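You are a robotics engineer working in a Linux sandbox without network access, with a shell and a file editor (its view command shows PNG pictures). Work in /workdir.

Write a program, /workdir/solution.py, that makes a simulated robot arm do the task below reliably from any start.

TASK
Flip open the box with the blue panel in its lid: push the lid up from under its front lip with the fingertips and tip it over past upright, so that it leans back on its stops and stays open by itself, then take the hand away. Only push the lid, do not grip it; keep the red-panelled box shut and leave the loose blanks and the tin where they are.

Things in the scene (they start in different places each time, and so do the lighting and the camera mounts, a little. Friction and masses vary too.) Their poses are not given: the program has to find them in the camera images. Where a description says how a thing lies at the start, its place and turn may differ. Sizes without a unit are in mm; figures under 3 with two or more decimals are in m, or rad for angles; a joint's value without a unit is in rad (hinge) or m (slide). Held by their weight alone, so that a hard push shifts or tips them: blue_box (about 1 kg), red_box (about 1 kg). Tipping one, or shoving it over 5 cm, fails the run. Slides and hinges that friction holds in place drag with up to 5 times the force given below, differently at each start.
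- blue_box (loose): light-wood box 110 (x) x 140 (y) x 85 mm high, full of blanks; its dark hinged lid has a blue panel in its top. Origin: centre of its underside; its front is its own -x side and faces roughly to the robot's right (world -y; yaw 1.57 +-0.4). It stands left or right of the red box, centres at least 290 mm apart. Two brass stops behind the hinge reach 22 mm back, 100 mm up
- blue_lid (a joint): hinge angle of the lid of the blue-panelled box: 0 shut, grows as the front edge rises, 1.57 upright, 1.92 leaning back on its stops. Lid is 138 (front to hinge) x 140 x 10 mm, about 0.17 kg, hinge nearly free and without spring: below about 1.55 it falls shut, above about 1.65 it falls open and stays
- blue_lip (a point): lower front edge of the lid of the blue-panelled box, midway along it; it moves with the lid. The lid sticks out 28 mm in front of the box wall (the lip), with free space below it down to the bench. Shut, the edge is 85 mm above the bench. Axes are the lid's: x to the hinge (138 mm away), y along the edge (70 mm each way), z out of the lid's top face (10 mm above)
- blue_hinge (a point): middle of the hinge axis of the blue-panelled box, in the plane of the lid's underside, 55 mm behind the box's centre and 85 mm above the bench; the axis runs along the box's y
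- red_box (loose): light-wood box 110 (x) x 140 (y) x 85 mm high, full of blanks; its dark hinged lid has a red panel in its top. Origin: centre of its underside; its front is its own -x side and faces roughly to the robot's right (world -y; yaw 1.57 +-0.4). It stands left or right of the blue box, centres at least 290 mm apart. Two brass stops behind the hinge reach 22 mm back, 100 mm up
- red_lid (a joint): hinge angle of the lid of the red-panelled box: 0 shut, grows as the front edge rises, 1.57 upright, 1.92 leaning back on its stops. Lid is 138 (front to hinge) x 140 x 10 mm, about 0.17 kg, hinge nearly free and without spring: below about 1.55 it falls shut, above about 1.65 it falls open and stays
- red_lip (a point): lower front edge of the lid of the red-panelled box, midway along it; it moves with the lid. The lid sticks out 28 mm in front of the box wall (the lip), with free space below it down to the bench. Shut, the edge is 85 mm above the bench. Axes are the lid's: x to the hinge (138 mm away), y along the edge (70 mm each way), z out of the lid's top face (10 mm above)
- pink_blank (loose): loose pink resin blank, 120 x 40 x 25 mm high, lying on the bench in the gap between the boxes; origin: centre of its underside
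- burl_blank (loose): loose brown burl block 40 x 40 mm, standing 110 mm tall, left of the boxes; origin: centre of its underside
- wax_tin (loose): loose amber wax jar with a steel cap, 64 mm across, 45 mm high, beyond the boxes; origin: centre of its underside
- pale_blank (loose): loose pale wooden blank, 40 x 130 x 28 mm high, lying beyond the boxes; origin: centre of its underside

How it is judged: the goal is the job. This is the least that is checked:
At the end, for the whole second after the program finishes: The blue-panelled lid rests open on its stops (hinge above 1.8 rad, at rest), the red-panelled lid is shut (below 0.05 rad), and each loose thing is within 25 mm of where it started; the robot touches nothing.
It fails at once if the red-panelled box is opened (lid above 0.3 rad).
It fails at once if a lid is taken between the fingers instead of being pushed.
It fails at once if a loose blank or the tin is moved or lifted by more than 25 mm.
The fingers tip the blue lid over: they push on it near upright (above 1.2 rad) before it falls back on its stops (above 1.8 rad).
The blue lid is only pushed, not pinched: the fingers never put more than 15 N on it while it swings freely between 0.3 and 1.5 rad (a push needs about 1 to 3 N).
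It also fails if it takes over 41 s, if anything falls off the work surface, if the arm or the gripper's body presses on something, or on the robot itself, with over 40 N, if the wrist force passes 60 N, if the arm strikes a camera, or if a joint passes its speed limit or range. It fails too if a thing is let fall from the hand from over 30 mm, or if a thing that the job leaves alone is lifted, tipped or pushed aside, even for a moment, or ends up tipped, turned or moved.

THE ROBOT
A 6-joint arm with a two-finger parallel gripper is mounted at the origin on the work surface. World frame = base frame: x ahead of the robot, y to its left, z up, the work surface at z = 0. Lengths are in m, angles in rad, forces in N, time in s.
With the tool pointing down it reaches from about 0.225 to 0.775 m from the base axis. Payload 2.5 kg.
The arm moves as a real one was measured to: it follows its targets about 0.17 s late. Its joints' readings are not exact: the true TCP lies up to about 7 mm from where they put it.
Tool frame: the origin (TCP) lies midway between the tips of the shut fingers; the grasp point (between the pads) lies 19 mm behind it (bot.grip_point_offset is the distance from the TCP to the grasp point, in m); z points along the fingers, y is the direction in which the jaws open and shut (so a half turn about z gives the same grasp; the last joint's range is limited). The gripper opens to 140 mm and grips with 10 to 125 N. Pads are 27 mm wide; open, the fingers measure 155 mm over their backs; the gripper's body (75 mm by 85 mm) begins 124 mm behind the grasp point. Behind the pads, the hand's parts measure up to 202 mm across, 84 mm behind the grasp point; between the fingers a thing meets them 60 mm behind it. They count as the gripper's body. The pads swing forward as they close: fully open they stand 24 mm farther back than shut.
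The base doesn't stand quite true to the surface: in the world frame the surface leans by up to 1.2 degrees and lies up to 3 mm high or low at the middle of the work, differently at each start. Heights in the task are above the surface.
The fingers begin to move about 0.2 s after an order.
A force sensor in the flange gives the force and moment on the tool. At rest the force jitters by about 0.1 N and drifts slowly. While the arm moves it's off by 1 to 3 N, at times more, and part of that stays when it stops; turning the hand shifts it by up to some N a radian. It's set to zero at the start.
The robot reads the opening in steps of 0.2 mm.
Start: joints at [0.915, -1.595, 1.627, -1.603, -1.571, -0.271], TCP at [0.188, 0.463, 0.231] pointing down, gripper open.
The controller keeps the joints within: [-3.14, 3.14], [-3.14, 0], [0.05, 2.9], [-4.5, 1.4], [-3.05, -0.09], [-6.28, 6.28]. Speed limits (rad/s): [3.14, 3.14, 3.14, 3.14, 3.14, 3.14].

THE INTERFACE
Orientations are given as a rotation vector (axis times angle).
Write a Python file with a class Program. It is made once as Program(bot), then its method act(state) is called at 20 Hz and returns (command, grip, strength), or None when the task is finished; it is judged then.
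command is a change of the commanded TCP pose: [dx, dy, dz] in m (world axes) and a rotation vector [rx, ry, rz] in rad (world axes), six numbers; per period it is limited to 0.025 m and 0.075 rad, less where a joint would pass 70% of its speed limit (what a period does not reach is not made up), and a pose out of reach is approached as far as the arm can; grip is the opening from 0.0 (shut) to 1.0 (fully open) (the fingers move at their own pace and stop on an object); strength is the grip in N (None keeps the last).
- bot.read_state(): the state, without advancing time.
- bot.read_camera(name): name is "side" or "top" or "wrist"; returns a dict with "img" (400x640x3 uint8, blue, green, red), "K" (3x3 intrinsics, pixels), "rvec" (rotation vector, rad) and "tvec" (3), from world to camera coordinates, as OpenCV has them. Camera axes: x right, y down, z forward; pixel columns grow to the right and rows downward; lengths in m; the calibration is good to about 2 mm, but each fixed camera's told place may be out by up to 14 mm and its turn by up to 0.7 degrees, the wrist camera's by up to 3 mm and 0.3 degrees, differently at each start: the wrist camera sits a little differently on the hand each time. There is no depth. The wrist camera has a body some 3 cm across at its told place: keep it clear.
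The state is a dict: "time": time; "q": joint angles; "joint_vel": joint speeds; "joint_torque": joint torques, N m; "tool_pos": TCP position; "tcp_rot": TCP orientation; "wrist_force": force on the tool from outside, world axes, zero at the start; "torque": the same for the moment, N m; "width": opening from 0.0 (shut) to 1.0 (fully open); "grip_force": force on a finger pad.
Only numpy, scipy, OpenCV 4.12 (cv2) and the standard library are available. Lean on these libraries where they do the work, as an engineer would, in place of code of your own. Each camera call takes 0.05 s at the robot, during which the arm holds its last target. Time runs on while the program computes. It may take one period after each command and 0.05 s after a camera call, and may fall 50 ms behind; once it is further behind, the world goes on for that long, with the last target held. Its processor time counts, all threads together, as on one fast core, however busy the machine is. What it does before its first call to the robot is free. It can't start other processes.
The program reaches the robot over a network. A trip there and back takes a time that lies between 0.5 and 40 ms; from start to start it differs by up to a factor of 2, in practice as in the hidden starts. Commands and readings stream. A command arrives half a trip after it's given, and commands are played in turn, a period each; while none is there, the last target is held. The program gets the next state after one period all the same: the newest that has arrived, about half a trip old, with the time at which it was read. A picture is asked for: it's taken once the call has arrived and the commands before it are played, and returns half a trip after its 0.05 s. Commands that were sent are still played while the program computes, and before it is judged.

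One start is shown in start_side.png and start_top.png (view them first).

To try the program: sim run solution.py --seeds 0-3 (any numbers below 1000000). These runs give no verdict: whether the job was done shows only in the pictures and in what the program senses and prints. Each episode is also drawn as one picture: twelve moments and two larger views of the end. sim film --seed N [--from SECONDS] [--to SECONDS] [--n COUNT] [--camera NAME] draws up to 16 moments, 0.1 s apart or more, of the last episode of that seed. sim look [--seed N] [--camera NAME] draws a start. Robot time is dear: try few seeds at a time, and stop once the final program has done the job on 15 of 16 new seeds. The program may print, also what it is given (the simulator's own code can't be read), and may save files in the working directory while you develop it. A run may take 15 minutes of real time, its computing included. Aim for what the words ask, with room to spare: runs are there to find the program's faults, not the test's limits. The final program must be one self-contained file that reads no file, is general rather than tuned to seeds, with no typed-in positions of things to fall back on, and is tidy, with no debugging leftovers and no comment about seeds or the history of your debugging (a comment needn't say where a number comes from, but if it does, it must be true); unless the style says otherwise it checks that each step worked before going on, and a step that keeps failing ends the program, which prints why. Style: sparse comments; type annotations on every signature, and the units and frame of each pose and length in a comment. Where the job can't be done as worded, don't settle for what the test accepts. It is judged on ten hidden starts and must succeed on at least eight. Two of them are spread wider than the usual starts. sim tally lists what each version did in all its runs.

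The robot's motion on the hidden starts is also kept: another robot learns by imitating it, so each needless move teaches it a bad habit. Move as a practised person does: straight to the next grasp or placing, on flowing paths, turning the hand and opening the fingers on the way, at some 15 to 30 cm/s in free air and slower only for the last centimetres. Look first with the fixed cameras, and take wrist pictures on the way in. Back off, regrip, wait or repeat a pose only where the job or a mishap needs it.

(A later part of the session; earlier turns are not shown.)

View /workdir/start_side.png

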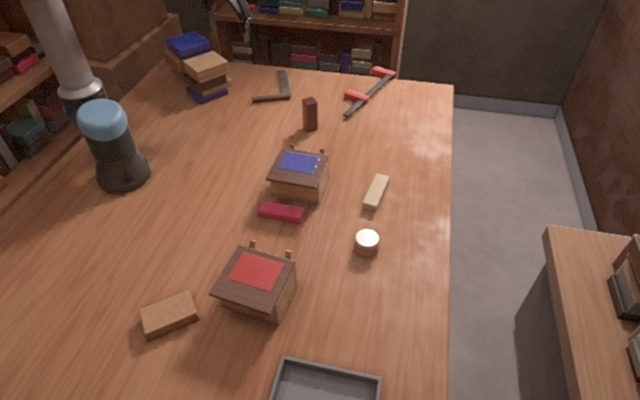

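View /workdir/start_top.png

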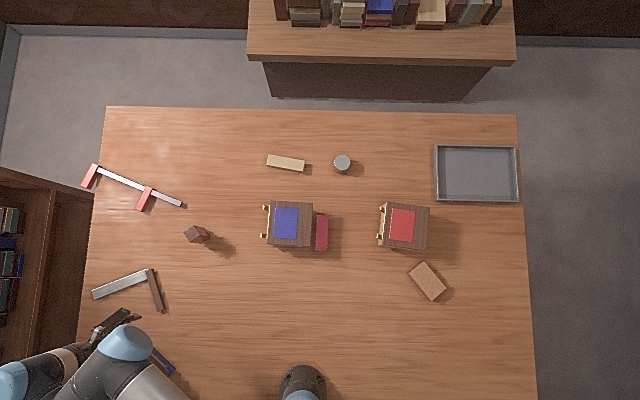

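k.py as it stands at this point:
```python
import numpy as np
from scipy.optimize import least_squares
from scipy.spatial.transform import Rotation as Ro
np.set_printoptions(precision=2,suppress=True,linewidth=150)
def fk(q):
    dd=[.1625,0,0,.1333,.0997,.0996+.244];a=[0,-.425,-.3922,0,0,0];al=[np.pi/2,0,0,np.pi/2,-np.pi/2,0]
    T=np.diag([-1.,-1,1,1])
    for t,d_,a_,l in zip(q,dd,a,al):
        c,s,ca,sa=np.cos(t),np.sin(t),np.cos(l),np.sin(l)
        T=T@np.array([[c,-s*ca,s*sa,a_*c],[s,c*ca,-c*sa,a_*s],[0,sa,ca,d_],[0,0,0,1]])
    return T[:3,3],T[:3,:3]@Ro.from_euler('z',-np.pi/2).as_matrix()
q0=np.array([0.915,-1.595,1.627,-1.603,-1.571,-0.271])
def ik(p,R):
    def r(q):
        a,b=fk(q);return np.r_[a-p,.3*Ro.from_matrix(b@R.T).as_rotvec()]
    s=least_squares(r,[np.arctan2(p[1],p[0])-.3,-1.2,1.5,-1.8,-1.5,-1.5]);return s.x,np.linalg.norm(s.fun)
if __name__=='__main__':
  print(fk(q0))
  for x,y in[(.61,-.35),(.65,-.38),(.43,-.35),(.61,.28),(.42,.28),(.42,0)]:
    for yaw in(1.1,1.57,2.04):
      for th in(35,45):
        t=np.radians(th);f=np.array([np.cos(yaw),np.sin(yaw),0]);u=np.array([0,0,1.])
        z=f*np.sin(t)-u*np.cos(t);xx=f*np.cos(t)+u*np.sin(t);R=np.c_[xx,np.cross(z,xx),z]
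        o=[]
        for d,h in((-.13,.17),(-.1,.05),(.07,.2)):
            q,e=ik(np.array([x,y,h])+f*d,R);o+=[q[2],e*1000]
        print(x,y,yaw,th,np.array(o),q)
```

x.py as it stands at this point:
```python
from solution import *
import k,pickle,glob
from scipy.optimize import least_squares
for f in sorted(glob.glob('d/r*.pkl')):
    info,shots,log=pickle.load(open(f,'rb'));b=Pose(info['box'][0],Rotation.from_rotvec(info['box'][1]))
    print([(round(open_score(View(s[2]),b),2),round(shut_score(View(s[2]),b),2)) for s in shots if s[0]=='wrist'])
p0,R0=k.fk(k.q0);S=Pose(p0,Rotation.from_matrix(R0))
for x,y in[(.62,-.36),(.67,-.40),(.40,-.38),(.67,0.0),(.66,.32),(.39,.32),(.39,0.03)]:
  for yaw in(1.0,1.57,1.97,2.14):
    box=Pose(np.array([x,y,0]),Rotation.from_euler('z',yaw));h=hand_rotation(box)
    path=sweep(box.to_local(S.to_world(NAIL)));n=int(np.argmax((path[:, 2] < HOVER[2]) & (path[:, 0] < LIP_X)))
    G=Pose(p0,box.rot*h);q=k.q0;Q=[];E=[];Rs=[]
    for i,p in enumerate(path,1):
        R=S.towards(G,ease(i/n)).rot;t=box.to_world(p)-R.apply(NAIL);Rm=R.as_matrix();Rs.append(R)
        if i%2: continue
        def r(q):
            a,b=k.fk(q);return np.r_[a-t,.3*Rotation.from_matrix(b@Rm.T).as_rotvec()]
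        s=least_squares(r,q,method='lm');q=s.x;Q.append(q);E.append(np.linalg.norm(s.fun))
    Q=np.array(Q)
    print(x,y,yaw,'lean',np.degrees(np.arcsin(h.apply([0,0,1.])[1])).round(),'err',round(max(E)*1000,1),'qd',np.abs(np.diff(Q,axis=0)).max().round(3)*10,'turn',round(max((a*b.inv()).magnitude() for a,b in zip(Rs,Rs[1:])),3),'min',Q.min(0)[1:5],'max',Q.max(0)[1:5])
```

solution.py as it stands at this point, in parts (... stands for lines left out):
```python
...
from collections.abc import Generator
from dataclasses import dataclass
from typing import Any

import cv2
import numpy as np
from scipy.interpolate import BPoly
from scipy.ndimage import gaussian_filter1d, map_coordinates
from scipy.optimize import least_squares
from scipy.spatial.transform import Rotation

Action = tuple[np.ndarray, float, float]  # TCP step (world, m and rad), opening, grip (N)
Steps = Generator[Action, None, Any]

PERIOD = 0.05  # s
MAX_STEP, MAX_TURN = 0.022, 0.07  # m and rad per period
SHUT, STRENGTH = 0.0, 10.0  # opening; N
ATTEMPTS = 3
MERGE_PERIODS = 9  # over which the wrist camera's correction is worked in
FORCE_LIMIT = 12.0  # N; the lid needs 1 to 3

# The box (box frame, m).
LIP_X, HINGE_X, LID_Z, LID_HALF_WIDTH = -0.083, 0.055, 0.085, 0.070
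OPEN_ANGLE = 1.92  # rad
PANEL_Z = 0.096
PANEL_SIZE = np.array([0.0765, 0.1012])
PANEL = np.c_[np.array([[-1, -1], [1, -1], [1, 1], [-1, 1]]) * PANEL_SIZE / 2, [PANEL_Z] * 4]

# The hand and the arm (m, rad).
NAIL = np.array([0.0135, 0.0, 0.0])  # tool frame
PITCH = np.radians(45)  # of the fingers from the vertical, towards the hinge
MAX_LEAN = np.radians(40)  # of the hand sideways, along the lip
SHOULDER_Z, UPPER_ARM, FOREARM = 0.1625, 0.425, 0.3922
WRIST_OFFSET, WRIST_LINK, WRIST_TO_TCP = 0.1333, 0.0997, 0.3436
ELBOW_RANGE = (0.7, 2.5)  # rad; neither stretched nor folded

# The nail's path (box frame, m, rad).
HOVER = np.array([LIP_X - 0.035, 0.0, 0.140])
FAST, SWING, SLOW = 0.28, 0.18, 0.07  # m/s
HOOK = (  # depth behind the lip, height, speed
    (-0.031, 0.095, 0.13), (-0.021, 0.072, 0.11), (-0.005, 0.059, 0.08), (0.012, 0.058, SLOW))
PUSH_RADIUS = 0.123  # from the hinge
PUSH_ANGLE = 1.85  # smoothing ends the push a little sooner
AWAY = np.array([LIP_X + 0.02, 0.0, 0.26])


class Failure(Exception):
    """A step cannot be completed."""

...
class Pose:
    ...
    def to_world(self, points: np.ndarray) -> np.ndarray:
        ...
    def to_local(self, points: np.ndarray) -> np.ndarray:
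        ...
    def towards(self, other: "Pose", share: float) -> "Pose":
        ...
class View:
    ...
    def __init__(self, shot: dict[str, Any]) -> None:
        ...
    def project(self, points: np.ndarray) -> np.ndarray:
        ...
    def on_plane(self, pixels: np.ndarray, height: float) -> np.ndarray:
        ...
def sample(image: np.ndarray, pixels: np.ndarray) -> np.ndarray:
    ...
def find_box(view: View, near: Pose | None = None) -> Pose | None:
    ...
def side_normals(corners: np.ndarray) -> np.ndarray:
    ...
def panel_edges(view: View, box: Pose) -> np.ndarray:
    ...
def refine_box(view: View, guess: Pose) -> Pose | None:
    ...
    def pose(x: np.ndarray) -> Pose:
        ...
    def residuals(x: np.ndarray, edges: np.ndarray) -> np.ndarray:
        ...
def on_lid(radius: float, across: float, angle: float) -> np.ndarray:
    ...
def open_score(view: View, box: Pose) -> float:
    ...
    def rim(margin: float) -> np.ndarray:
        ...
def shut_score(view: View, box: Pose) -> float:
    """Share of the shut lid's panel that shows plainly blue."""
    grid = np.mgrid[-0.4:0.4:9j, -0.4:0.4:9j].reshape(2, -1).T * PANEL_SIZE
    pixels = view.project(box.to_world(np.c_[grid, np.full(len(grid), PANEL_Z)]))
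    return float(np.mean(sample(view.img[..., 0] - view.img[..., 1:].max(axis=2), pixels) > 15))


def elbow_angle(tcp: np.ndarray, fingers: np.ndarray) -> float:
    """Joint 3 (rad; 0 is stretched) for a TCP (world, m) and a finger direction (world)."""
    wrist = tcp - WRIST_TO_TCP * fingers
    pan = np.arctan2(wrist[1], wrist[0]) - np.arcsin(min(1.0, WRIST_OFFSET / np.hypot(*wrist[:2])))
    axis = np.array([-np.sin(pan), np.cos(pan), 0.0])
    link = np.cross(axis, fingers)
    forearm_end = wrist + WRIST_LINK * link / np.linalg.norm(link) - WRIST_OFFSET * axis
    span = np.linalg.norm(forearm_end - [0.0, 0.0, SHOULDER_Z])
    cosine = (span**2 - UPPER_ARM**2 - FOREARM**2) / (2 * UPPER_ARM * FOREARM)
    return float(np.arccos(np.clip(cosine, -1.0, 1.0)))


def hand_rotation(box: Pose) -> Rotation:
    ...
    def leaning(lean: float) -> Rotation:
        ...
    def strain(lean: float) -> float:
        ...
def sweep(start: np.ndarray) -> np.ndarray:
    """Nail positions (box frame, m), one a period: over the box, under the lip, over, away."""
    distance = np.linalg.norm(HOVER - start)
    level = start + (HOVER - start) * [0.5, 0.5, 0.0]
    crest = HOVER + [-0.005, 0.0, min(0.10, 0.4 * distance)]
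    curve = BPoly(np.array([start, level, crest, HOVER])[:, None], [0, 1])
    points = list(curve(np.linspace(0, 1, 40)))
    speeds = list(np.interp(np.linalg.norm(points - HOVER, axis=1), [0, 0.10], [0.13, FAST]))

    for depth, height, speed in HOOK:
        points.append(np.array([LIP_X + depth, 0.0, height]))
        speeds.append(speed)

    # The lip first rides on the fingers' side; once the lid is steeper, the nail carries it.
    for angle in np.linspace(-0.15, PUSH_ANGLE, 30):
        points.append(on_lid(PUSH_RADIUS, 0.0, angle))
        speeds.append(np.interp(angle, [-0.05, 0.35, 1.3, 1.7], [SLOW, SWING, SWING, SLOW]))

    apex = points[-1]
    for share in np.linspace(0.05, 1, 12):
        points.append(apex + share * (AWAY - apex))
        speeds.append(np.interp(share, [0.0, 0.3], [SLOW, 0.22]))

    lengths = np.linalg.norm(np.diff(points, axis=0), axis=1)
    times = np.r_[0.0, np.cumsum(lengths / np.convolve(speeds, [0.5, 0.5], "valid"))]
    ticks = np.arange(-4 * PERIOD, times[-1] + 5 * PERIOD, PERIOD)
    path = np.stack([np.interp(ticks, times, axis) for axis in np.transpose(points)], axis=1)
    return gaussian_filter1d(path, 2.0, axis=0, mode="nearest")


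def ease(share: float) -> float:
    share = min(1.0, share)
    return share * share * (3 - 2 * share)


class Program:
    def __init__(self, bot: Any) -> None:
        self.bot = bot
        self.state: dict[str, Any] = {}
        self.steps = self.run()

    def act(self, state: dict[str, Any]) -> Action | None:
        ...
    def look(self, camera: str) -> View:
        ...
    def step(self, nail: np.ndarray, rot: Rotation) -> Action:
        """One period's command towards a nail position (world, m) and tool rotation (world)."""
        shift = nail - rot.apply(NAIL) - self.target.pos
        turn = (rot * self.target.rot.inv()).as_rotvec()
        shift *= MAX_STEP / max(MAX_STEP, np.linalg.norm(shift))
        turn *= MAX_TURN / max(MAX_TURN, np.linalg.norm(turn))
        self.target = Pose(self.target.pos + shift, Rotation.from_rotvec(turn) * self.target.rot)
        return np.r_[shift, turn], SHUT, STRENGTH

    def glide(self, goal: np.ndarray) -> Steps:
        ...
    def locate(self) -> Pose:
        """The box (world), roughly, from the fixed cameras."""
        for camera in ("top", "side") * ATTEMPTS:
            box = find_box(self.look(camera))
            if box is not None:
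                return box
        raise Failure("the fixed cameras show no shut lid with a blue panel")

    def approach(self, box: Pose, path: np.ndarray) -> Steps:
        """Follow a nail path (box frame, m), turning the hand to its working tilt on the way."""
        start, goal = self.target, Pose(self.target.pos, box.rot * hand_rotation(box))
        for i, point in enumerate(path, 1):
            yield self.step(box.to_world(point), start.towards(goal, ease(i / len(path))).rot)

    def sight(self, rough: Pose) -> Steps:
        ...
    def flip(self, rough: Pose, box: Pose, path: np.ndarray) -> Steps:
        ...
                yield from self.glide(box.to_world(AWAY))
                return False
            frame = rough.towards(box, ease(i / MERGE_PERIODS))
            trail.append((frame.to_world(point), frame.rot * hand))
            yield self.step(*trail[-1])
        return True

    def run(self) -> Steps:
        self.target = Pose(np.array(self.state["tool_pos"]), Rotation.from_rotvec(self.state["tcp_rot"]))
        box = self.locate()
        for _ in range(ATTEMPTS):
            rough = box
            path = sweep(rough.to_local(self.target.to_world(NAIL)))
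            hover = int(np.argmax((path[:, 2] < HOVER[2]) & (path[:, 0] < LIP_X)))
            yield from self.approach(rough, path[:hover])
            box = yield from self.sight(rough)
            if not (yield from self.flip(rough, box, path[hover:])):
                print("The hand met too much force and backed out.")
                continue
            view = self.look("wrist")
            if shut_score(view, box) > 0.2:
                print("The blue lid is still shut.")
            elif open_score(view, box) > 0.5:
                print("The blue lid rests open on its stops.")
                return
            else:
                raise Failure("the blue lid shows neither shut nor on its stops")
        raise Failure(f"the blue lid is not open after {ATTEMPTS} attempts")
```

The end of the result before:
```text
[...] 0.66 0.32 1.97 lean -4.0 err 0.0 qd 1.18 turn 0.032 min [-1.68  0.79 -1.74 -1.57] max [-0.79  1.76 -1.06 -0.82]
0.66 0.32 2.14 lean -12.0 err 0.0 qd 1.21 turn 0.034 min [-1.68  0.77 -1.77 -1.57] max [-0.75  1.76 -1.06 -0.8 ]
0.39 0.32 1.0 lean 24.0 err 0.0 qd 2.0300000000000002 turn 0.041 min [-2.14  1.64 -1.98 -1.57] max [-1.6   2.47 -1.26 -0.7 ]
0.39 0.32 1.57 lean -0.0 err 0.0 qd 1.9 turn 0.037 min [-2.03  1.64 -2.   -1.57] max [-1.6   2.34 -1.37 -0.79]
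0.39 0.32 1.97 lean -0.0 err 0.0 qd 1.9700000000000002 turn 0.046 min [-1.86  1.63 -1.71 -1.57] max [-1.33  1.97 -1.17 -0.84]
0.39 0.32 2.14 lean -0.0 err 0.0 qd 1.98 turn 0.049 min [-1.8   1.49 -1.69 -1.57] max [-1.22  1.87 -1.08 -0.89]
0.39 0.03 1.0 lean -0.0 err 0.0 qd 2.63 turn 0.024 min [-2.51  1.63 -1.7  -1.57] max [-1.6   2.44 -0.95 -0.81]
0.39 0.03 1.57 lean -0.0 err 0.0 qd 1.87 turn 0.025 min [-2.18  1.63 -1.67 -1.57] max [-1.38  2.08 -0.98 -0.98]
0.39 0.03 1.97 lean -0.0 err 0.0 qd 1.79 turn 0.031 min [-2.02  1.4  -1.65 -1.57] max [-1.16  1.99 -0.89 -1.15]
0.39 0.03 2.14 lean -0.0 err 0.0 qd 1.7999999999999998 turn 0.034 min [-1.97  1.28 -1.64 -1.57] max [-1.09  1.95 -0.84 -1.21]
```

```bash
cd /workdir; cat > y.py <<'E'
from solution import *
np.set_printoptions(precision=3,suppress=True,linewidth=150)
def span(tcp,fingers):
    wrist = tcp - WRIST_TO_TCP * fingers
    pan = np.arctan2(wrist[1], wrist[0]) - np.arcsin(min(1.0, WRIST_OFFSET / np.hypot(*wrist[:2])))
    axis = np.array([-np.sin(pan), np.cos(pan), 0.0])
    link = np.cross(axis, fingers)
    return np.linalg.norm(wrist + WRIST_LINK * link / np.linalg.norm(link) - WRIST_OFFSET * axis-[0,0,SHOULDER_Z])
print([np.sqrt(UPPER_ARM**2+FOREARM**2+2*UPPER_ARM*FOREARM*np.cos(e)) for e in (.3,.5,.7,2.5)])
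for x,y,yaw in[(.62,-.36,1.97),(.62,-.36,2.14),(.67,-.4,1.97),(.67,-.4,2.14)]:
    box=Pose(np.array([x,y,0]),Rotation.from_euler('z',yaw));print(x,y,yaw)
    for pitch,lean,sh in[(45,40,0),(45,40,.04),(45,50,.04),(35,40,.04),(35,50,.04),(30,40,.04),(35,30,.04)]:
        rot=box.rot*Rotation.from_euler("YX",[-np.radians(pitch),np.pi-np.radians(lean)])
        t=box.to_world(np.array([HOVER+[0,0,.04],HOVER,AWAY,[LIP_X-.02,0,.07]])+[0,sh,0])-rot.apply(NAIL)
        print('  ',pitch,lean,sh,np.array([span(a,rot.apply([0,0,1.])) for a in t]))
E
python3 y.py
```

```text
[np.float64(0.8080385915163973), np.float64(0.7918368131486396), np.float64(0.7677377677143609), np.float64(0.2595546048235683)]
0.62 -0.36 1.97
   45 40 0 [0.867 0.856 0.844 0.826]
   45 40 0.04 [0.861 0.85  0.839 0.82 ]
   45 50 0.04 [0.82  0.809 0.795 0.781]
   35 40 0.04 [0.825 0.812 0.806 0.78 ]
   35 50 0.04 [0.787 0.775 0.765 0.744]
   30 40 0.04 [0.805 0.792 0.788 0.758]
   35 30 0.04 [0.862 0.848 0.845 0.815]
0.62 -0.36 2.14
   45 40 0 [0.918 0.907 0.893 0.877]
   45 40 0.04 [0.916 0.905 0.892 0.876]
   45 50 0.04 [0.881 0.871 0.855 0.843]
   35 40 0.04 [0.879 0.867 0.858 0.835]
   35 50 0.04 [0.848 0.837 0.825 0.807]
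   30 40 0.04 [0.859 0.846 0.84  0.813]
   35 30 0.04 [0.909 0.896 0.889 0.863]
0.67 -0.4 1.97
   45 40 0 [0.925 0.915 0.9   0.886]
   45 40 0.04 [0.919 0.908 0.894 0.879]
   45 50 0.04 [0.876 0.866 0.849 0.839]
   35 40 0.04 [0.882 0.87  0.86  0.839]
   35 50 0.04 [0.842 0.831 0.818 0.802]
   30 40 0.04 [0.862 0.849 0.842 0.818]
   35 30 0.04 [0.919 0.907 0.9   0.875]
0.67 -0.4 2.14
   45 40 0 [0.977 0.967 0.95  0.939]
   45 40 0.04 [0.975 0.965 0.948 0.936]
   45 50 0.04 [0.939 0.93  0.911 0.902]
   35 40 0.04 [0.937 0.926 0.914 0.895]
   35 50 0.04 [0.905 0.895 0.88  0.866]
   30 40 0.04 [0.917 0.905 0.895 0.873]
   35 30 0.04 [0.968 0.956 0.946 0.924]
```

```bash
cd /workdir; python3 - <<'E'
s=open('solution.py').read()
s=s.replace("""PITCH = np.radians(45)  # of the fingers from the vertical, towards the hinge
MAX_LEAN = np.radians(40)  # of the hand sideways, along the lip
""","""PITCHES = np.radians([30, 35, 40, 45])  # of the fingers from the vertical, towards the hinge
LEANS = np.radians(np.arange(-52, 53, 4))  # of the hand sideways, along the lip
""").replace("""ELBOW_RANGE = (0.7, 2.5)  # rad; neither stretched nor folded
""","""SPAN_RANGE = (0.26, 0.78)  # shoulder to forearm's end: neither folded nor stretched
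MAX_PAN = 0.075  # rad per period at the base joint
""").replace("SHOULDER_Z, UPPER_ARM, FOREARM = 0.1625, 0.425, 0.3922\nWRIST_OFFSET, WRIST_LINK, WRIST_TO_TCP = 0.1333,","SHOULDER_Z, WRIST_OFFSET, WRIST_LINK, WRIST_TO_TCP = 0.1625, 0.1333,")
a=s.index("HOOK = (");b=s.index("PUSH_ANGLE =")
s=s[:a]+s[b:]
a=s.index("def elbow_angle");b=s.index("    distance = np.linalg.norm(HOVER")
s=s[:a]+'''def arm_posture(nails: np.ndarray, rots: Rotation) -> tuple[np.ndarray, np.ndarray]:
    """Base angles (rad) and spans (m) for nail positions (world, m) and tool rotations (world)."""
    fingers = rots.apply([0.0, 0.0, 1.0])
    wrist = nails - rots.apply(NAIL) - WRIST_TO_TCP * fingers
    radius = np.maximum(np.hypot(wrist[:, 0], wrist[:, 1]), WRIST_OFFSET)
    pan = np.arctan2(wrist[:, 1], wrist[:, 0]) - np.arcsin(WRIST_OFFSET / radius)
    axis = np.c_[-np.sin(pan), np.cos(pan), np.zeros_like(pan)]
    link = np.cross(axis, fingers)
    link *= WRIST_LINK / np.linalg.norm(link, axis=1, keepdims=True)
    return pan, np.linalg.norm(wrist + link - WRIST_OFFSET * axis - [0.0, 0.0, SHOULDER_Z], axis=1)


def choose_tilt(box: Pose) -> tuple[float, Rotation]:
    """The pitch (rad) and tool rotation (world): as square to the lip as the arm's reach allows."""
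    pitch, lean = (grid.ravel() for grid in np.meshgrid(PITCHES, LEANS))
    rots = box.rot * Rotation.from_euler("YX", np.c_[-pitch, np.pi + lean])
    extremes = box.to_world(np.array([HOVER + [0.0, 0.0, 0.03], AWAY, [LIP_X, 0.0, 0.06]]))
    spans = np.array([arm_posture(nail, rots)[1] for nail in extremes])
    excess = np.abs(spans - np.clip(spans, *SPAN_RANGE)).max(axis=0)
    best = int(np.argmin(100 * excess + lean**2 - 1.5 * pitch))
    return float(pitch[best]), rots[best]


def sweep(start: np.ndarray, pitch: float) -> np.ndarray:
    """Nail positions (box frame, m), one a period: over the box, under the lip, over, away."""
'''+s[b:]
a=s.index("    for depth, height, speed in HOOK");b=s.index("    # The lip first")
s=s[:a]+'''    # Steeper fingers must dip lower and cannot reach as far under the lip.
    low = np.interp(pitch, PITCHES[[0, -1]], [0.053, 0.058])
    radius = np.interp(pitch, PITCHES[[0, -1]], [0.127, 0.123])  # from the hinge
    for x, z, speed in ((LIP_X - 0.031, 0.095, 0.13), (LIP_X - 0.022, low + 0.014, 0.11),
                        (LIP_X - 0.006, low + 0.001, 0.08), (HINGE_X - radius - 0.003, low, SLOW)):
        points.append(np.array([x, 0.0, z]))
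        speeds.append(speed)

'''+s[b:]
s=s.replace("np.linspace(-0.15, PUSH_ANGLE","np.linspace(-0.16, PUSH_ANGLE").replace("on_lid(PUSH_RADIUS,","on_lid(radius,")
s=s.replace('''def ease(share: float) -> float:
    share = min(1.0, share)
''','''def ease(share: float | np.ndarray) -> float | np.ndarray:
    share = np.minimum(1.0, share)
''')
a=s.index("    def approach");b=s.index("    def sight")
s=s[:a]+'''    def approach(self, nails: np.ndarray, hand: Rotation) -> Steps:
        """Follow a nail path (world, m) while turning the tool to `hand` (world)."""
        turn = Slerp([0, 1], Rotation.concatenate([self.target.rot, hand]))
        progress = np.linspace(0, 1, len(nails))
        pans = arm_posture(nails, turn(ease(progress)))[0]
        # The base joint swings fast where the wrist passes close to it: take more periods there.
        periods = np.r_[0.0, np.cumsum(np.maximum(1.0, np.abs(np.diff(pans)) / MAX_PAN))]
        for share in np.interp(np.linspace(0, periods[-1], round(periods[-1]) + 1), periods, progress):
            nail = np.array([np.interp(share, progress, axis) for axis in nails.T])
            yield self.step(nail, turn(ease(share)))

'''+s[b:]
s=s.replace("import Rotation\n","import Rotation, Slerp\n")
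a=s.index("    def run(self)");b=s.index("            box = yield from self.sight")
s=s[:a]+'''    def run(self) -> Steps:
        box = self.locate()
        for attempt in range(ATTEMPTS):
            if attempt:
                yield from self.glide(box.to_world(AWAY))  # come to rest
            self.target = Pose(np.array(self.state["tool_pos"]),
                               Rotation.from_rotvec(self.state["tcp_rot"]))
            rough = box
            pitch, hand = choose_tilt(rough)
            path = sweep(rough.to_local(self.target.to_world(NAIL)), pitch)
            hover = int(np.argmax((path[:, 2] < HOVER[2]) & (path[:, 0] < LIP_X)))
            yield from self.approach(rough.to_world(path[:hover]), hand)
'''+s[b:]
s=s.replace("""        self.steps = self.run()
""","""        self.target = Pose(np.zeros(3), Rotation.identity())  # commanded TCP pose (world)
        self.steps = self.run()
""")
open('solution.py','w').write(s)
E
cat > x.py <<'E'
from solution import *
import k
from scipy.optimize import least_squares
p0,R0=k.fk(k.q0);S=Pose(p0,Rotation.from_matrix(R0))
for x,y in[(.525,-.314),(.62,-.36),(.67,-.40),(.40,-.38),(.67,0.0),(.66,.32),(.39,.32),(.39,0.03),(.43,.05)]:
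  for yaw in(1.0,1.57,1.97,2.14):
    box=Pose(np.array([x,y,0]),Rotation.from_euler('z',yaw));pitch,h=choose_tilt(box)
    path=sweep(box.to_local(S.to_world(NAIL)),pitch);n=int(np.argmax((path[:, 2] < HOVER[2]) & (path[:, 0] < LIP_X)))
    P=Program(None);P.target=S;T=[P.target for _ in P.approach(box.to_world(path[:n]),h)]
    for p in path[n:]: P.step(box.to_world(p),h);T.append(P.target)
    q=k.q0;Q=[];E=[]
    for t in T[::2]:
        Rm=t.rot.as_matrix()
        def r(q):
            a,b=k.fk(q);return np.r_[a-t.pos,.3*Rotation.from_matrix(b@Rm.T).as_rotvec()]
        s=least_squares(r,q,method='lm',max_nfev=200);q=s.x;Q.append(q);E.append(np.linalg.norm(s.fun))
    Q=np.array(Q)
    print(x,y,yaw,'pitch',np.degrees(pitch).round(),'lean',np.degrees(np.arcsin((box.rot.inv()*h).apply([0,0,1.])[1])).round(),'err',round(max(E)*1000,1),'qd',round(np.abs(np.diff(Q,axis=0)).max()*10,2),'min',Q.min(0)[1:5],'max',Q.max(0)[1:5],len(T))
E
python3 x.py
```

```text
0.525 -0.314 1.0 pitch 45.0 lean -0.0 err 0.0 qd 1.5 min [-2.28  1.11 -1.63 -1.57] max [-0.97  2.1  -1.02 -0.88] 160
0.525 -0.314 1.57 pitch 45.0 lean -16.0 err 0.0 qd 1.47 min [-2.2   0.73 -1.63 -1.57] max [-0.72  2.07 -0.79 -0.95] 163
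0.525 -0.314 1.97 pitch 45.0 lean -40.0 err 0.0 qd 1.58 min [-2.22  0.69 -1.67 -1.57] max [-0.62  2.11 -0.7  -0.86] 164
0.525 -0.314 2.14 pitch 35.0 lean -44.0 err 0.0 qd 1.57 min [-2.2   0.7  -1.68 -1.57] max [-0.64  2.11 -0.76 -0.88] 165
0.62 -0.36 1.0 pitch 45.0 lean -0.0 err 0.0 qd 1.28 min [-2.17  0.69 -1.63 -1.57] max [-0.76  2.06 -0.94 -0.85] 166
0.62 -0.36 1.57 pitch 45.0 lean -32.0 err 0.0 qd 1.29 min [-2.19  0.78 -1.66 -1.57] max [-0.66  2.1  -1.01 -0.71] 168
0.62 -0.36 1.97 pitch 35.0 lean -52.0 err 0.0 qd 1.34 min [-2.19  0.7  -1.72 -1.58] max [-0.58  2.14 -0.96 -0.64] 171
0.62 -0.36 2.14 pitch 30.0 lean -52.0 err 0.0 qd 1.45 min [-2.15  0.28 -1.72 -1.58] max [-0.4   2.11 -0.74 -0.71] 171
0.67 -0.4 1.0 pitch 45.0 lean -8.0 err 0.0 qd 1.2 min [-2.16  0.68 -1.63 -1.57] max [-0.72  2.07 -1.1  -0.79] 169
0.67 -0.4 1.57 pitch 45.0 lean -40.0 err 0.0 qd 1.21 min [-2.18  0.72 -1.69 -1.57] max [-0.59  2.12 -1.15 -0.6 ] 173
0.67 -0.4 1.97 pitch 30.0 lean -52.0 err 0.0 qd 1.39 min [-2.14  0.31 -1.75 -1.58] max [-0.39  2.11 -0.96 -0.62] 175
0.67 -0.4 2.14 pitch 30.0 lean -52.0 err 29.9 qd 4.18 min [-2.1  -1.09 -1.73 -1.58] max [ 0.11  2.08  0.01 -0.66] 175
0.4 -0.38 1.0 pitch 45.0 lean -0.0 err 0.0 qd 1.51 min [-2.44  1.04 -1.62 -1.57] max [-0.94  2.12 -0.88 -0.99] 166
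0.4 -0.38 1.57 pitch 45.0 lean -16.0 err 0.0 qd 1.64 min [-2.35  0.7  -1.62 -1.57] max [-0.71  2.1  -0.69 -1.09] 166
0.4 -0.38 1.97 pitch 30.0 lean -20.0 err 0.0 qd 1.66 min [-2.25  0.64 -1.61 -1.57] max [-0.74  2.07 -0.8  -1.24] 167
0.4 -0.38 2.14 pitch 30.0 lean -36.0 err 0.0 qd 1.79 min [-2.31  0.69 -1.63 -1.57] max [-0.7   2.11 -0.73 -1.08] 167
0.67 0.0 1.0 pitch 45.0 lean -0.0 err 0.0 qd 1.08 min [-2.02  1.6  -2.09 -1.57] max [-1.21  2.06 -1.6  -0.79] 145
0.67 0.0 1.57 pitch 45.0 lean -0.0 err 0.0 qd 1.14 min [-1.88  0.84 -1.67 -1.57] max [-0.83  1.91 -0.95 -0.88] 149
0.67 0.0 1.97 pitch 45.0 lean -16.0 err 0.0 qd 1.2 min [-1.85  0.68 -1.71 -1.57] max [-0.7   1.9  -0.86 -0.87] 150
0.67 0.0 2.14 pitch 45.0 lean -28.0 err 0.0 qd 1.23 min [-1.87  0.77 -1.75 -1.57] max [-0.69  1.93 -0.91 -0.79] 151
0.66 0.32 1.0 pitch 45.0 lean -0.0 err 0.0 qd 0.87 min [-1.84  1.63 -2.84 -1.57] max [-1.23  2.2  -1.6  -0.83] 129
0.66 0.32 1.57 pitch 45.0 lean -0.0 err 0.0 qd 1.03 min [-1.72  1.3  -1.94 -1.57] max [-1.03  1.82 -1.49 -0.79] 133
0.66 0.32 1.97 pitch 45.0 lean -0.0 err 0.0 qd 1.21 min [-1.67  0.61 -1.71 -1.57] max [-0.73  1.73 -0.92 -0.85] 136
0.66 0.32 2.14 pitch 45.0 lean -12.0 err 0.0 qd 1.22 min [-1.67  0.77 -1.76 -1.57] max [-0.75  1.75 -1.06 -0.8 ] 137
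0.39 0.32 1.0 pitch 45.0 lean 24.0 err 0.0 qd 1.88 min [-2.13  1.63 -1.98 -1.57] max [-1.6   2.47 -1.26 -0.7 ] 117
0.39 0.32 1.57 pitch 45.0 lean -0.0 err 0.0 qd 1.92 min [-2.03  1.63 -2.   -1.57] max [-1.6   2.35 -1.37 -0.79] 119
0.39 0.32 1.97 pitch 45.0 lean -0.0 err 0.0 qd 2.0 min [-1.86  1.63 -1.71 -1.57] max [-1.33  1.97 -1.17 -0.84] 121
0.39 0.32 2.14 pitch 45.0 lean -0.0 err 0.0 qd 2.01 min [-1.8   1.48 -1.69 -1.57] max [-1.22  1.87 -1.08 -0.89] 121
0.39 0.03 1.0 pitch 45.0 lean -0.0 err 0.0 qd 1.63 min [-2.5   1.63 -1.69 -1.57] max [-1.6   2.44 -0.96 -0.81] 140
0.39 0.03 1.57 pitch 45.0 lean -0.0 err 0.0 qd 1.84 min [-2.18  1.63 -1.66 -1.57] max [-1.38  2.08 -0.98 -0.98] 137
0.39 0.03 1.97 pitch 45.0 lean -0.0 err 0.0 qd 1.81 min [-2.02  1.39 -1.64 -1.57] max [-1.16  1.99 -0.89 -1.15] 138
0.39 0.03 2.14 pitch 45.0 lean -0.0 err 0.0 qd 1.81 min [-1.96  1.28 -1.64 -1.57] max [-1.09  1.95 -0.84 -1.21] 138
0.43 0.05 1.0 pitch 45.0 lean -0.0 err 0.0 qd 1.61 min [-2.41  1.63 -1.78 -1.57] max [-1.6   2.43 -1.13 -0.79] 137
0.43 0.05 1.57 pitch 45.0 lean -0.0 err 0.0 qd 1.72 min [-2.12  1.62 -1.66 -1.57] max [-1.33  2.05 -1.03 -0.94] 137
0.43 0.05 1.97 pitch 45.0 lean -0.0 err 0.0 qd 1.71 min [-1.97  1.31 -1.65 -1.57] max [-1.11  1.96 -0.89 -1.1 ] 138
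0.43 0.05 2.14 pitch 45.0 lean -0.0 err 0.0 qd 1.72 min [-1.92  1.18 -1.64 -1.57] max [-1.02  1.92 -0.83 -1.18] 138
```

```bash
cd /workdir; python3 - <<'E'
s=open('solution.py').read()
a=s.index("    def flip");b=s.index("    def run(self)")
s=s[:a]+'''    def trouble(self, rest_force: np.ndarray) -> str | None:
        if np.linalg.norm(self.state["wrist_force"] - rest_force) > FORCE_LIMIT:
            return "The hand met too much force"
        recent = np.array([pose.pos for pose in self.trail[-LAG_PERIODS:]])
        if np.linalg.norm(recent - self.state["tool_pos"], axis=1).min() > STRAY_LIMIT:
            return "The hand strayed from its path"
        return None

    def flip(self, rough: Pose, box: Pose, path: np.ndarray) -> Steps:
        """Follow a nail path (box frame, m), merging from the rough box pose onto the exact one."""
        hand = rough.rot.inv() * self.target.rot
        rest_force = np.array(self.state["wrist_force"])
        first = len(self.trail) - 1
        for i, point in enumerate(path, 1):
            if trouble := self.trouble(rest_force):
                print(f"{trouble}; backing out.")
                for pose in self.trail[first:][::-1]:
                    yield self.step(pose.to_world(NAIL), pose.rot)
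                yield from self.glide(box.to_world(AWAY))
                return
            frame = rough.towards(box, ease(i / MERGE_PERIODS))
            yield self.step(frame.to_world(point), frame.rot * hand)

'''+s[b:]
s=s.replace('''            if not (yield from self.flip(rough, box, path[hover:])):
                print("The hand met too much force and backed out.")
                continue
''','''            yield from self.flip(rough, box, path[hover:])
''')
s=s.replace('''        return np.r_[shift, turn], SHUT''','''        self.trail.append(self.target)
        return np.r_[shift, turn], SHUT''')
s=s.replace('''        self.steps = self.run()''','''        self.trail: list[Pose] = []  # all commanded TCP poses so far
        self.steps = self.run()''')
s=s.replace("the lid needs 1 to 3\n","the lid needs 1 to 3\nSTRAY_LIMIT, LAG_PERIODS = 0.012, 10  # m from the targets of that many past periods\n")
open('solution.py','w').write(s)
E
cat > v.py <<'E'
from solution import *
import pickle,glob,sys
np.set_printoptions(precision=1,suppress=True,linewidth=170)
n=int(sys.argv[1]);D=[pickle.load(open(f,'rb')) for f in sorted(glob.glob('d/r*.pkl'))[-n:]]
rows=[]
for info,shots,log in D:
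    b=Pose(info['box'][0],Rotation.from_rotvec(info['box'][1]))
    W=[s[2] for s in shots if s[0]=='wrist']
    N=np.array([b.to_local(st['tool_pos']+Rotation.from_rotvec(st['tcp_rot']).apply(NAIL)) for st,_ in log]);G=np.array([st['grip_force'] for st,_ in log])
    F=b.rot.inv().apply([st['wrist_force'] for st,_ in log]);lo=N[:,2].argmin();c=lo-10+np.argmax(G[lo-10:]>.25)
    ang=np.arctan2(N[lo:,2]-LID_Z,HINGE_X-N[lo:,0]);last=np.nonzero(G[lo:]>.04)[0]
    z=b.rot.inv().apply(Rotation.from_rotvec(log[lo][0]['tcp_rot']).apply([0,0,1]))
    print(b.pos*1000,round(b.rot.as_rotvec()[2],2),'pitch/lean',np.degrees([np.arctan2(z[0],-z[2]),np.arcsin(z[1])]),'touch',(N[c]-[LIP_X,0,0])*1000,'maxG',G.max().round(1),'dF',np.linalg.norm(F[lo:]-F[lo-8:lo].mean(0),axis=1).max().round(1),'apex',ang.max().round(2),'lastcontact',ang[last[-1]].round(2) if len(last) else None,[(round(open_score(View(w),b),2),round(shut_score(View(w),b),2)) for w in W])
    t0=shots[0][2]['img'];t1=shots[-2][2]['img']
    rows.append(np.hstack([W[0]['img'][40:300,130:520],W[-1]['img'][40:300,130:520],t0[100:360,130:530],t1[100:360,130:530],shots[-1][2]['img'][70:330,130:450]]))
cv2.imwrite('w.png',np.vstack(rows))
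E
cat solution.py wrap.txt > dev.py; sim run dev.py --seeds 2-5; python3 v.py 4
```

View /workdir/w.png

```text
seed 2: ran (7.76 s)
  peaks (forces smoothed over 0.04 s; joint_speed as a share of its limit): {'wrist_N': 2.24, 'joint_speed': 0.5}
  printed:
    box [4.457e+02 2.378e+02 4.000e-01] [ 0.    -0.003  1.25 ] corr [ 8.5 -9.5 -0.4]
    The blue lid rests open on its stops.
seed 3: ran (9.76 s)
  peaks (forces smoothed over 0.04 s; joint_speed as a share of its limit): {'wrist_N': 2.31, 'joint_speed': 0.41}
  printed:
    box [ 602.9 -291.8   -2.6] [-0.015  0.014  1.645] corr [-9.8  0.2  2.5]
    The blue lid rests open on its stops.
seed 4: ran (8.06 s)
  peaks (forces smoothed over 0.04 s; joint_speed as a share of its limit): {'wrist_N': 2.23, 'joint_speed': 0.32}
  printed:
    box [621.7 276.5   1. ] [-0.003  0.009  1.245] corr [-8.1  6.7 -1. ]
    The blue lid rests open on its stops.
seed 5: ran (9.81 s)
  peaks (forces smoothed over 0.04 s; joint_speed as a share of its limit): {'wrist_N': 2.83, 'joint_speed': 0.45}
  printed:
    box [ 547.4 -343.8   -3.2] [-1.000e-03 -4.000e-03  1.402e+00] corr [0.1 7.4 3.2]
    The blue lid rests open on its stops.
seed 2 drawn, picture: /workdir/pics/film_22_2.png
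seed 3 drawn, picture: /workdir/pics/film_22_3.png
seed 4 drawn, picture: /workdir/pics/film_22_4.png
seed 5 drawn, picture: /workdir/pics/film_22_5.png
4 run
[621.7 276.5   1. ] 1.25 pitch/lean [45.  0.] touch [14.8  0.1 73. ] maxG 1.1 dF 2.6 apex 1.78 lastcontact 1.73 [(0.03, 1.0), (0.9, 0.0)]
[ 602.9 -291.8   -2.6] 1.64 pitch/lean [ 45. -24.] touch [14.7 -0.  71.4] maxG 1.2 dF 2.8 apex 1.78 lastcontact 1.65 [(0.13, 1.0), (1.0, 0.0)]
[445.7 237.8   0.4] 1.25 pitch/lean [45.  0.] touch [15.   0.1 75.2] maxG 0.9 dF 2.4 apex 1.78 lastcontact 1.69 [(0.0, 1.0), (1.0, 0.0)]
[ 547.4 -343.8   -3.2] 1.4 pitch/lean [ 45. -12.] touch [14. -0. 68.] maxG 1.3 dF 3.5 apex 1.78 lastcontact 1.57 [(0.3, 0.88), (1.0, 0.0)]
```

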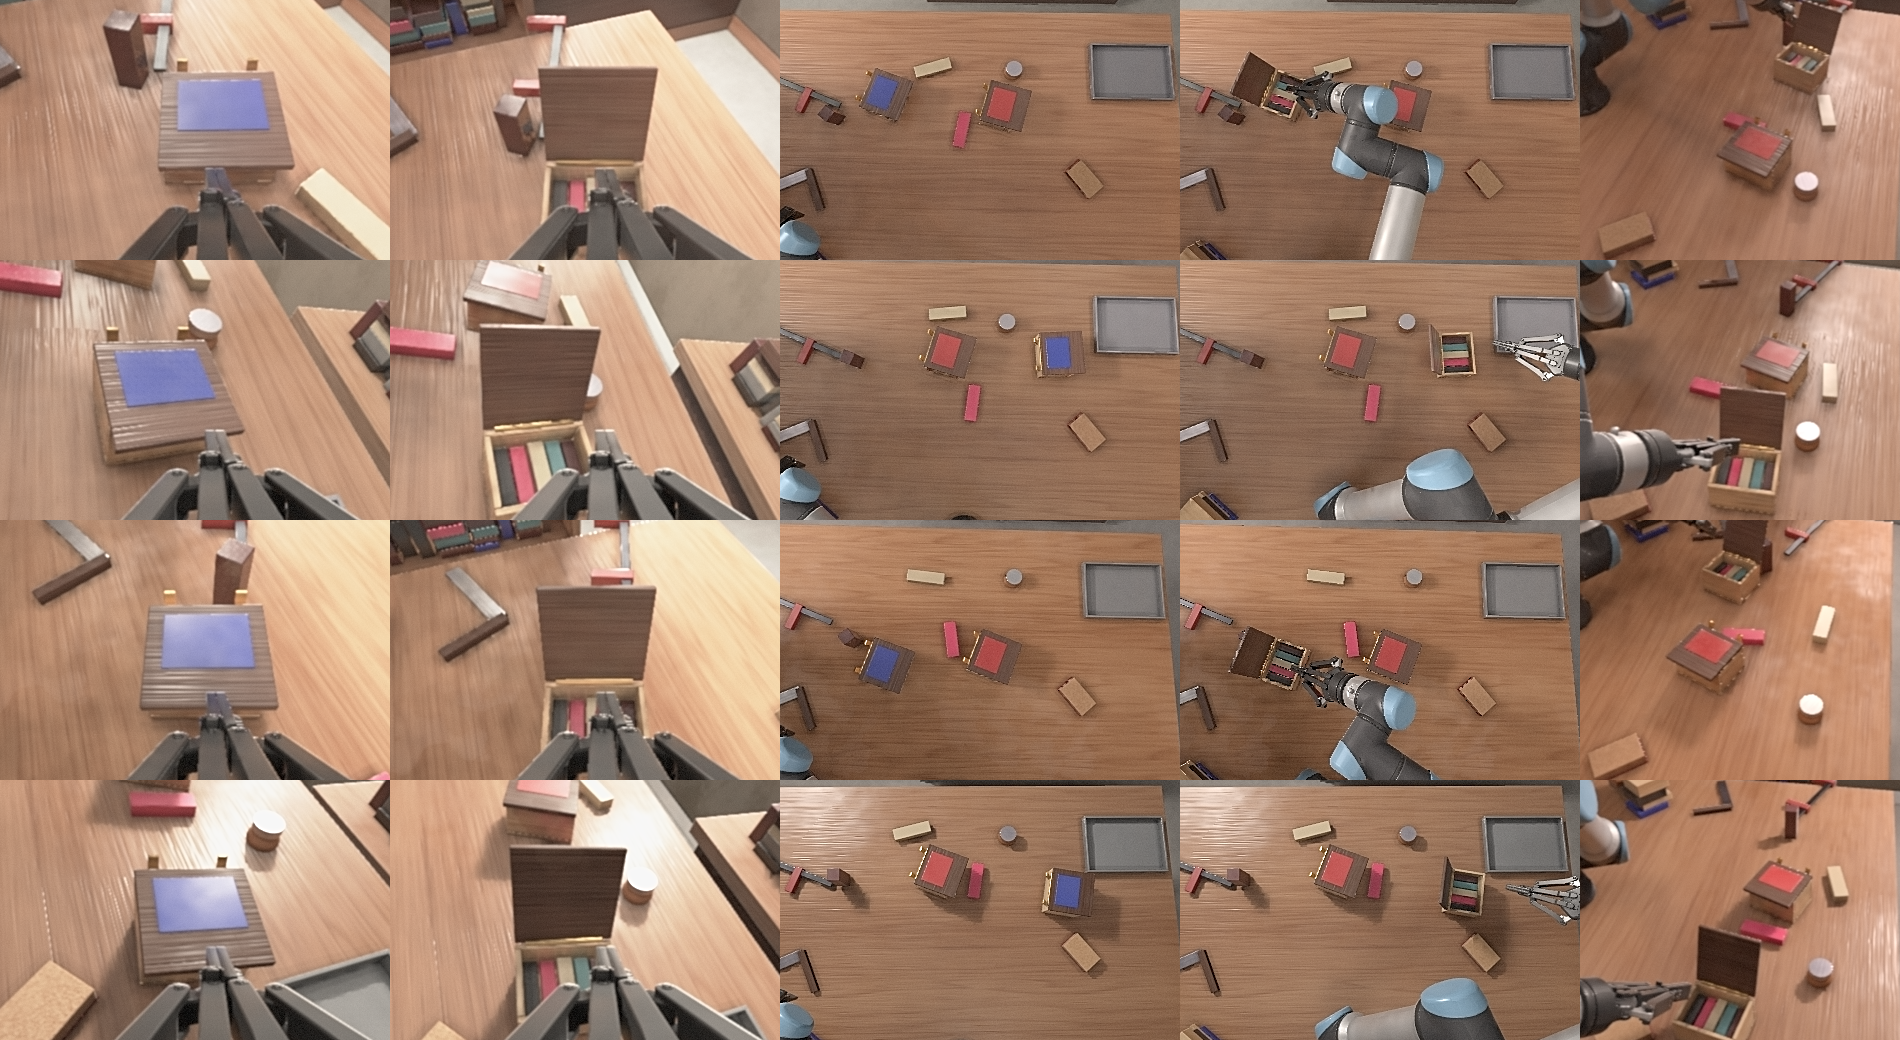

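```bash
cd /workdir; (cat dev.py; echo "
def choose_tilt(box): return PITCHES[0], box.rot*Rotation.from_euler('YX',[-PITCHES[0],np.pi+LEANS[0]])
") > f1.py
(cat dev.py; echo "
_r=refine_box;_n=[0]
def refine_box(v,g):
    _n[0]+=1;b=_r(v,g)
    if _n[0]==1: return None
    if _n[0]==2: return Pose(b.to_world(np.array([-.025,0,0])),b.rot)
    return b
") > f2.py
(cat dev.py; echo "
_r=refine_box;_n=[0]
def refine_box(v,g):
    _n[0]+=1;b=_r(v,g)
    if _n[0]==1: return Pose(b.to_world(np.array([.02,0,0])),b.rot)
    return b
") > f3.py
sim run f1.py --seeds 3; sim run f2.py --seeds 6; sim run f3.py --seeds 7; python3 v.py 3
```

View /workdir/w.png

```text
seed 3: ran (9.91 s)
  peaks (forces smoothed over 0.04 s; joint_speed as a share of its limit): {'wrist_N': 2.16, 'joint_speed': 0.42}
  printed:
    box [ 605.5 -291.1   -3.9] [-0.025  0.009  1.64 ] corr [-10.3   2.8   3.9]
    The blue lid rests open on its stops.
seed 3 drawn, picture: /workdir/pics/film_23_3.png
1 run
seed 6: ran (15.42 s)
  peaks (forces smoothed over 0.04 s; joint_speed as a share of its limit): {'wrist_N': 1.9, 'joint_speed': 0.47}
  printed:
    box [500.7 106.7   3.7] [-0.     0.005  1.477] corr [21.6  4.8 -3.6]
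    The blue lid is still shut.
    box [502.2 131.7   3.6] [1.000e-03 4.000e-03 1.476e+00] corr [-25.   -0.9   0.1]
    The blue lid rests open on its stops.
seed 6 drawn, picture: /workdir/pics/film_24_6.png
1 run
seed 7: ran (9.41 s)
  peaks (forces smoothed over 0.04 s; joint_speed as a share of its limit): {'wrist_N': 2.89, 'joint_speed': 0.45}
  printed:
    box [ 522.2 -223.3   -2.4] [-1.000e-03 -1.000e-03  1.365e+00] corr [-21.9  -0.5   2.4]
    The blue lid rests open on its stops.
seed 7 drawn, picture: /workdir/pics/film_25_7.png
1 run
[ 605.5 -291.1   -3.9] 1.64 pitch/lean [ 30. -52.] touch [11.   0.1 70.9] maxG 1.1 dF 2.4 apex 1.78 lastcontact 1.62 [(0.03, 1.0), (1.0, 0.0)]
[502.2 131.7   3.6] 1.48 pitch/lean [45.  0.] touch [14.8  0.1 73.2] maxG 0.8 dF 2.3 apex 1.78 lastcontact 1.73 [(0.03, 1.0), (0.03, 1.0), (0.1, 0.77), (0.07, 1.0), (1.0, 0.0)]
[ 522.2 -223.3   -2.4] 1.36 pitch/lean [45.  0.] touch [ 6.7  0.  60.6] maxG 1.7 dF 5.0 apex 1.78 lastcontact 1.69 [(0.1, 0.78), (0.73, 0.0)]
```

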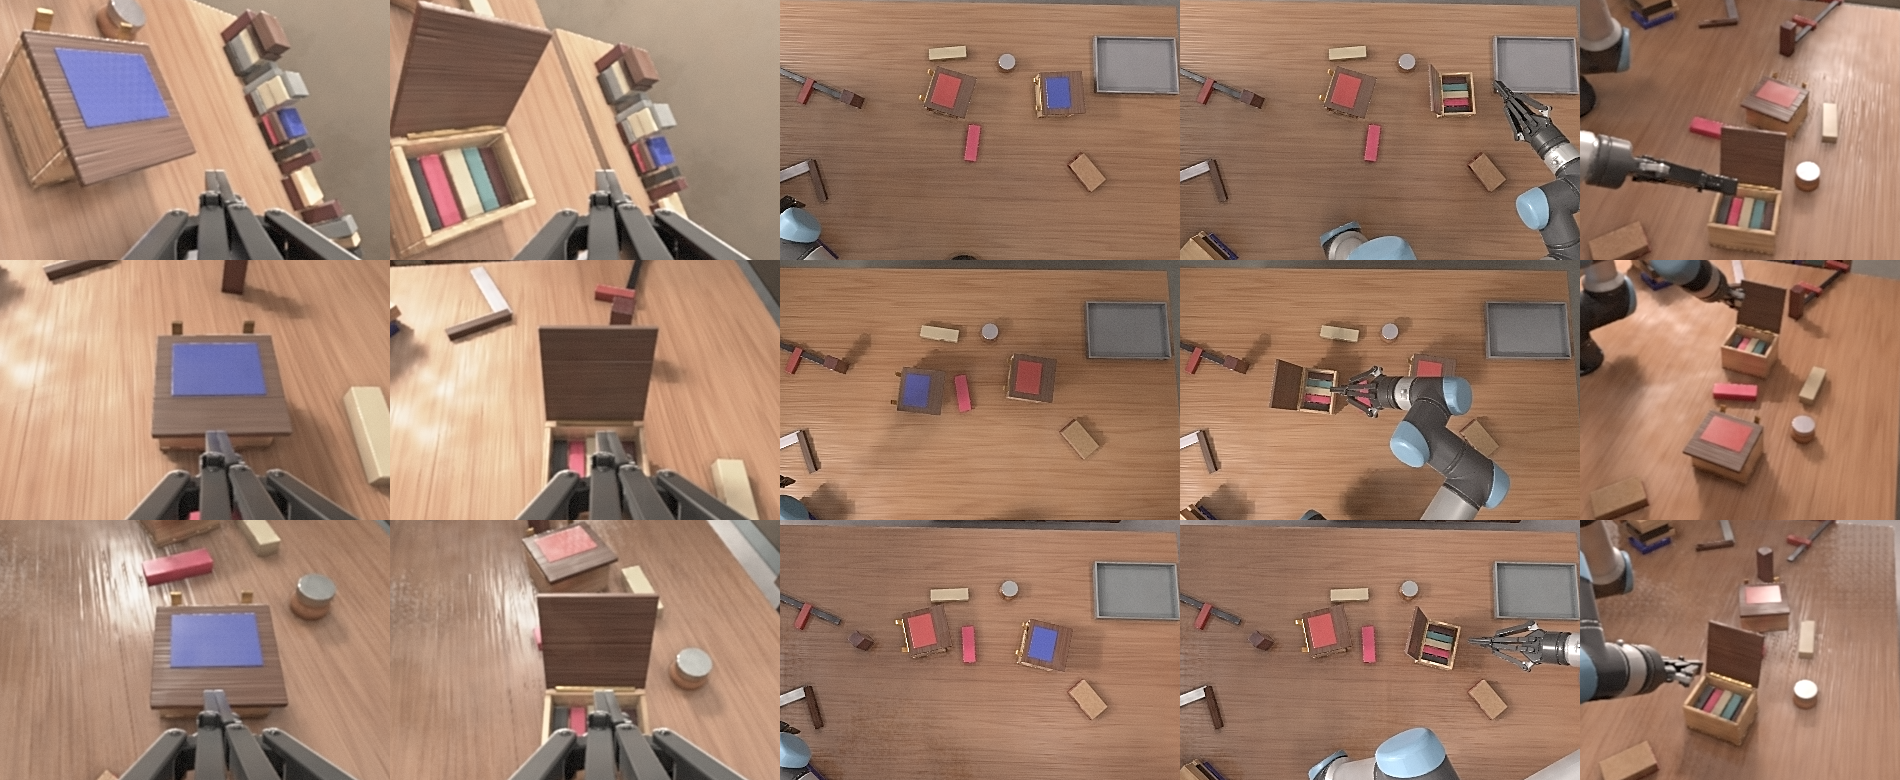

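```bash
cd /workdir; cat > s.py <<'E'
from solution import *
import pickle,glob
G=[pickle.load(open(f,'rb')) for f in sorted(glob.glob('d/g*.pkl'))]
D=[pickle.load(open(f,'rb')) for f in sorted(glob.glob('d/r*.pkl'))[-7:]]
rows=[]
for info,shots,log in D:
    s=shots[-1][2];g=min(G,key=lambda g:np.abs(np.array(g['side']['tvec'])-s['tvec']).sum())['side']
    b=find_box(View(shots[0][2]));u,v=View(s).project(b.to_world(np.array([[0,0,.03]])))[0].astype(int)
    f=lambda im:cv2.resize(cv2.copyMakeBorder(im,0,60,0,0,0)[v-45:v+45,u-55:u+55],None,fx=2.5,fy=2.5,interpolation=cv2.INTER_CUBIC)
    a,c=f(g['img']),f(s['img']);rows.append(np.vstack([a,c,np.clip(cv2.absdiff(a,c)*3.,0,255).astype(np.uint8)]))
cv2.imwrite('c.png',np.hstack(rows))
E
python3 s.py; sim tally
```

View /workdir/c.png

```text
version 1, grab.py: 2 runs, on seeds 0-1; peak wrist force 0 N, highest fall 0 mm, largest shift of a thing to be left alone 0 mm
version 2, grab.py: 12 runs, on seeds 0-11; peak wrist force 0 N, highest fall 0 mm, largest shift of a thing to be left alone 0 mm
version 3, dev1.py: 2 runs, on seeds 0-1; peak wrist force 2 N, highest fall 0 mm, largest shift of a thing to be left alone 0 mm
version 4, dev.py: 2 runs, on seeds 0-1; peak wrist force 3 N, highest fall 0 mm, largest shift of a thing to be left alone 0 mm
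version 5, dev.py: 4 runs, on seeds 2-5; peak wrist force 3 N, highest fall 0 mm, largest shift of a thing to be left alone 0 mm
version 6, f1.py: 1 runs, on seeds 3; peak wrist force 2 N, highest fall 0 mm, largest shift of a thing to be left alone 0 mm
version 7, f2.py: 1 runs, on seeds 6; peak wrist force 2 N, highest fall 0 mm, largest shift of a thing to be left alone 0 mm
version 8, f3.py: 1 runs, on seeds 7; peak wrist force 3 N, highest fall 0 mm, largest shift of a thing to be left alone 0 mm
The program as it stands hasn't run.
```

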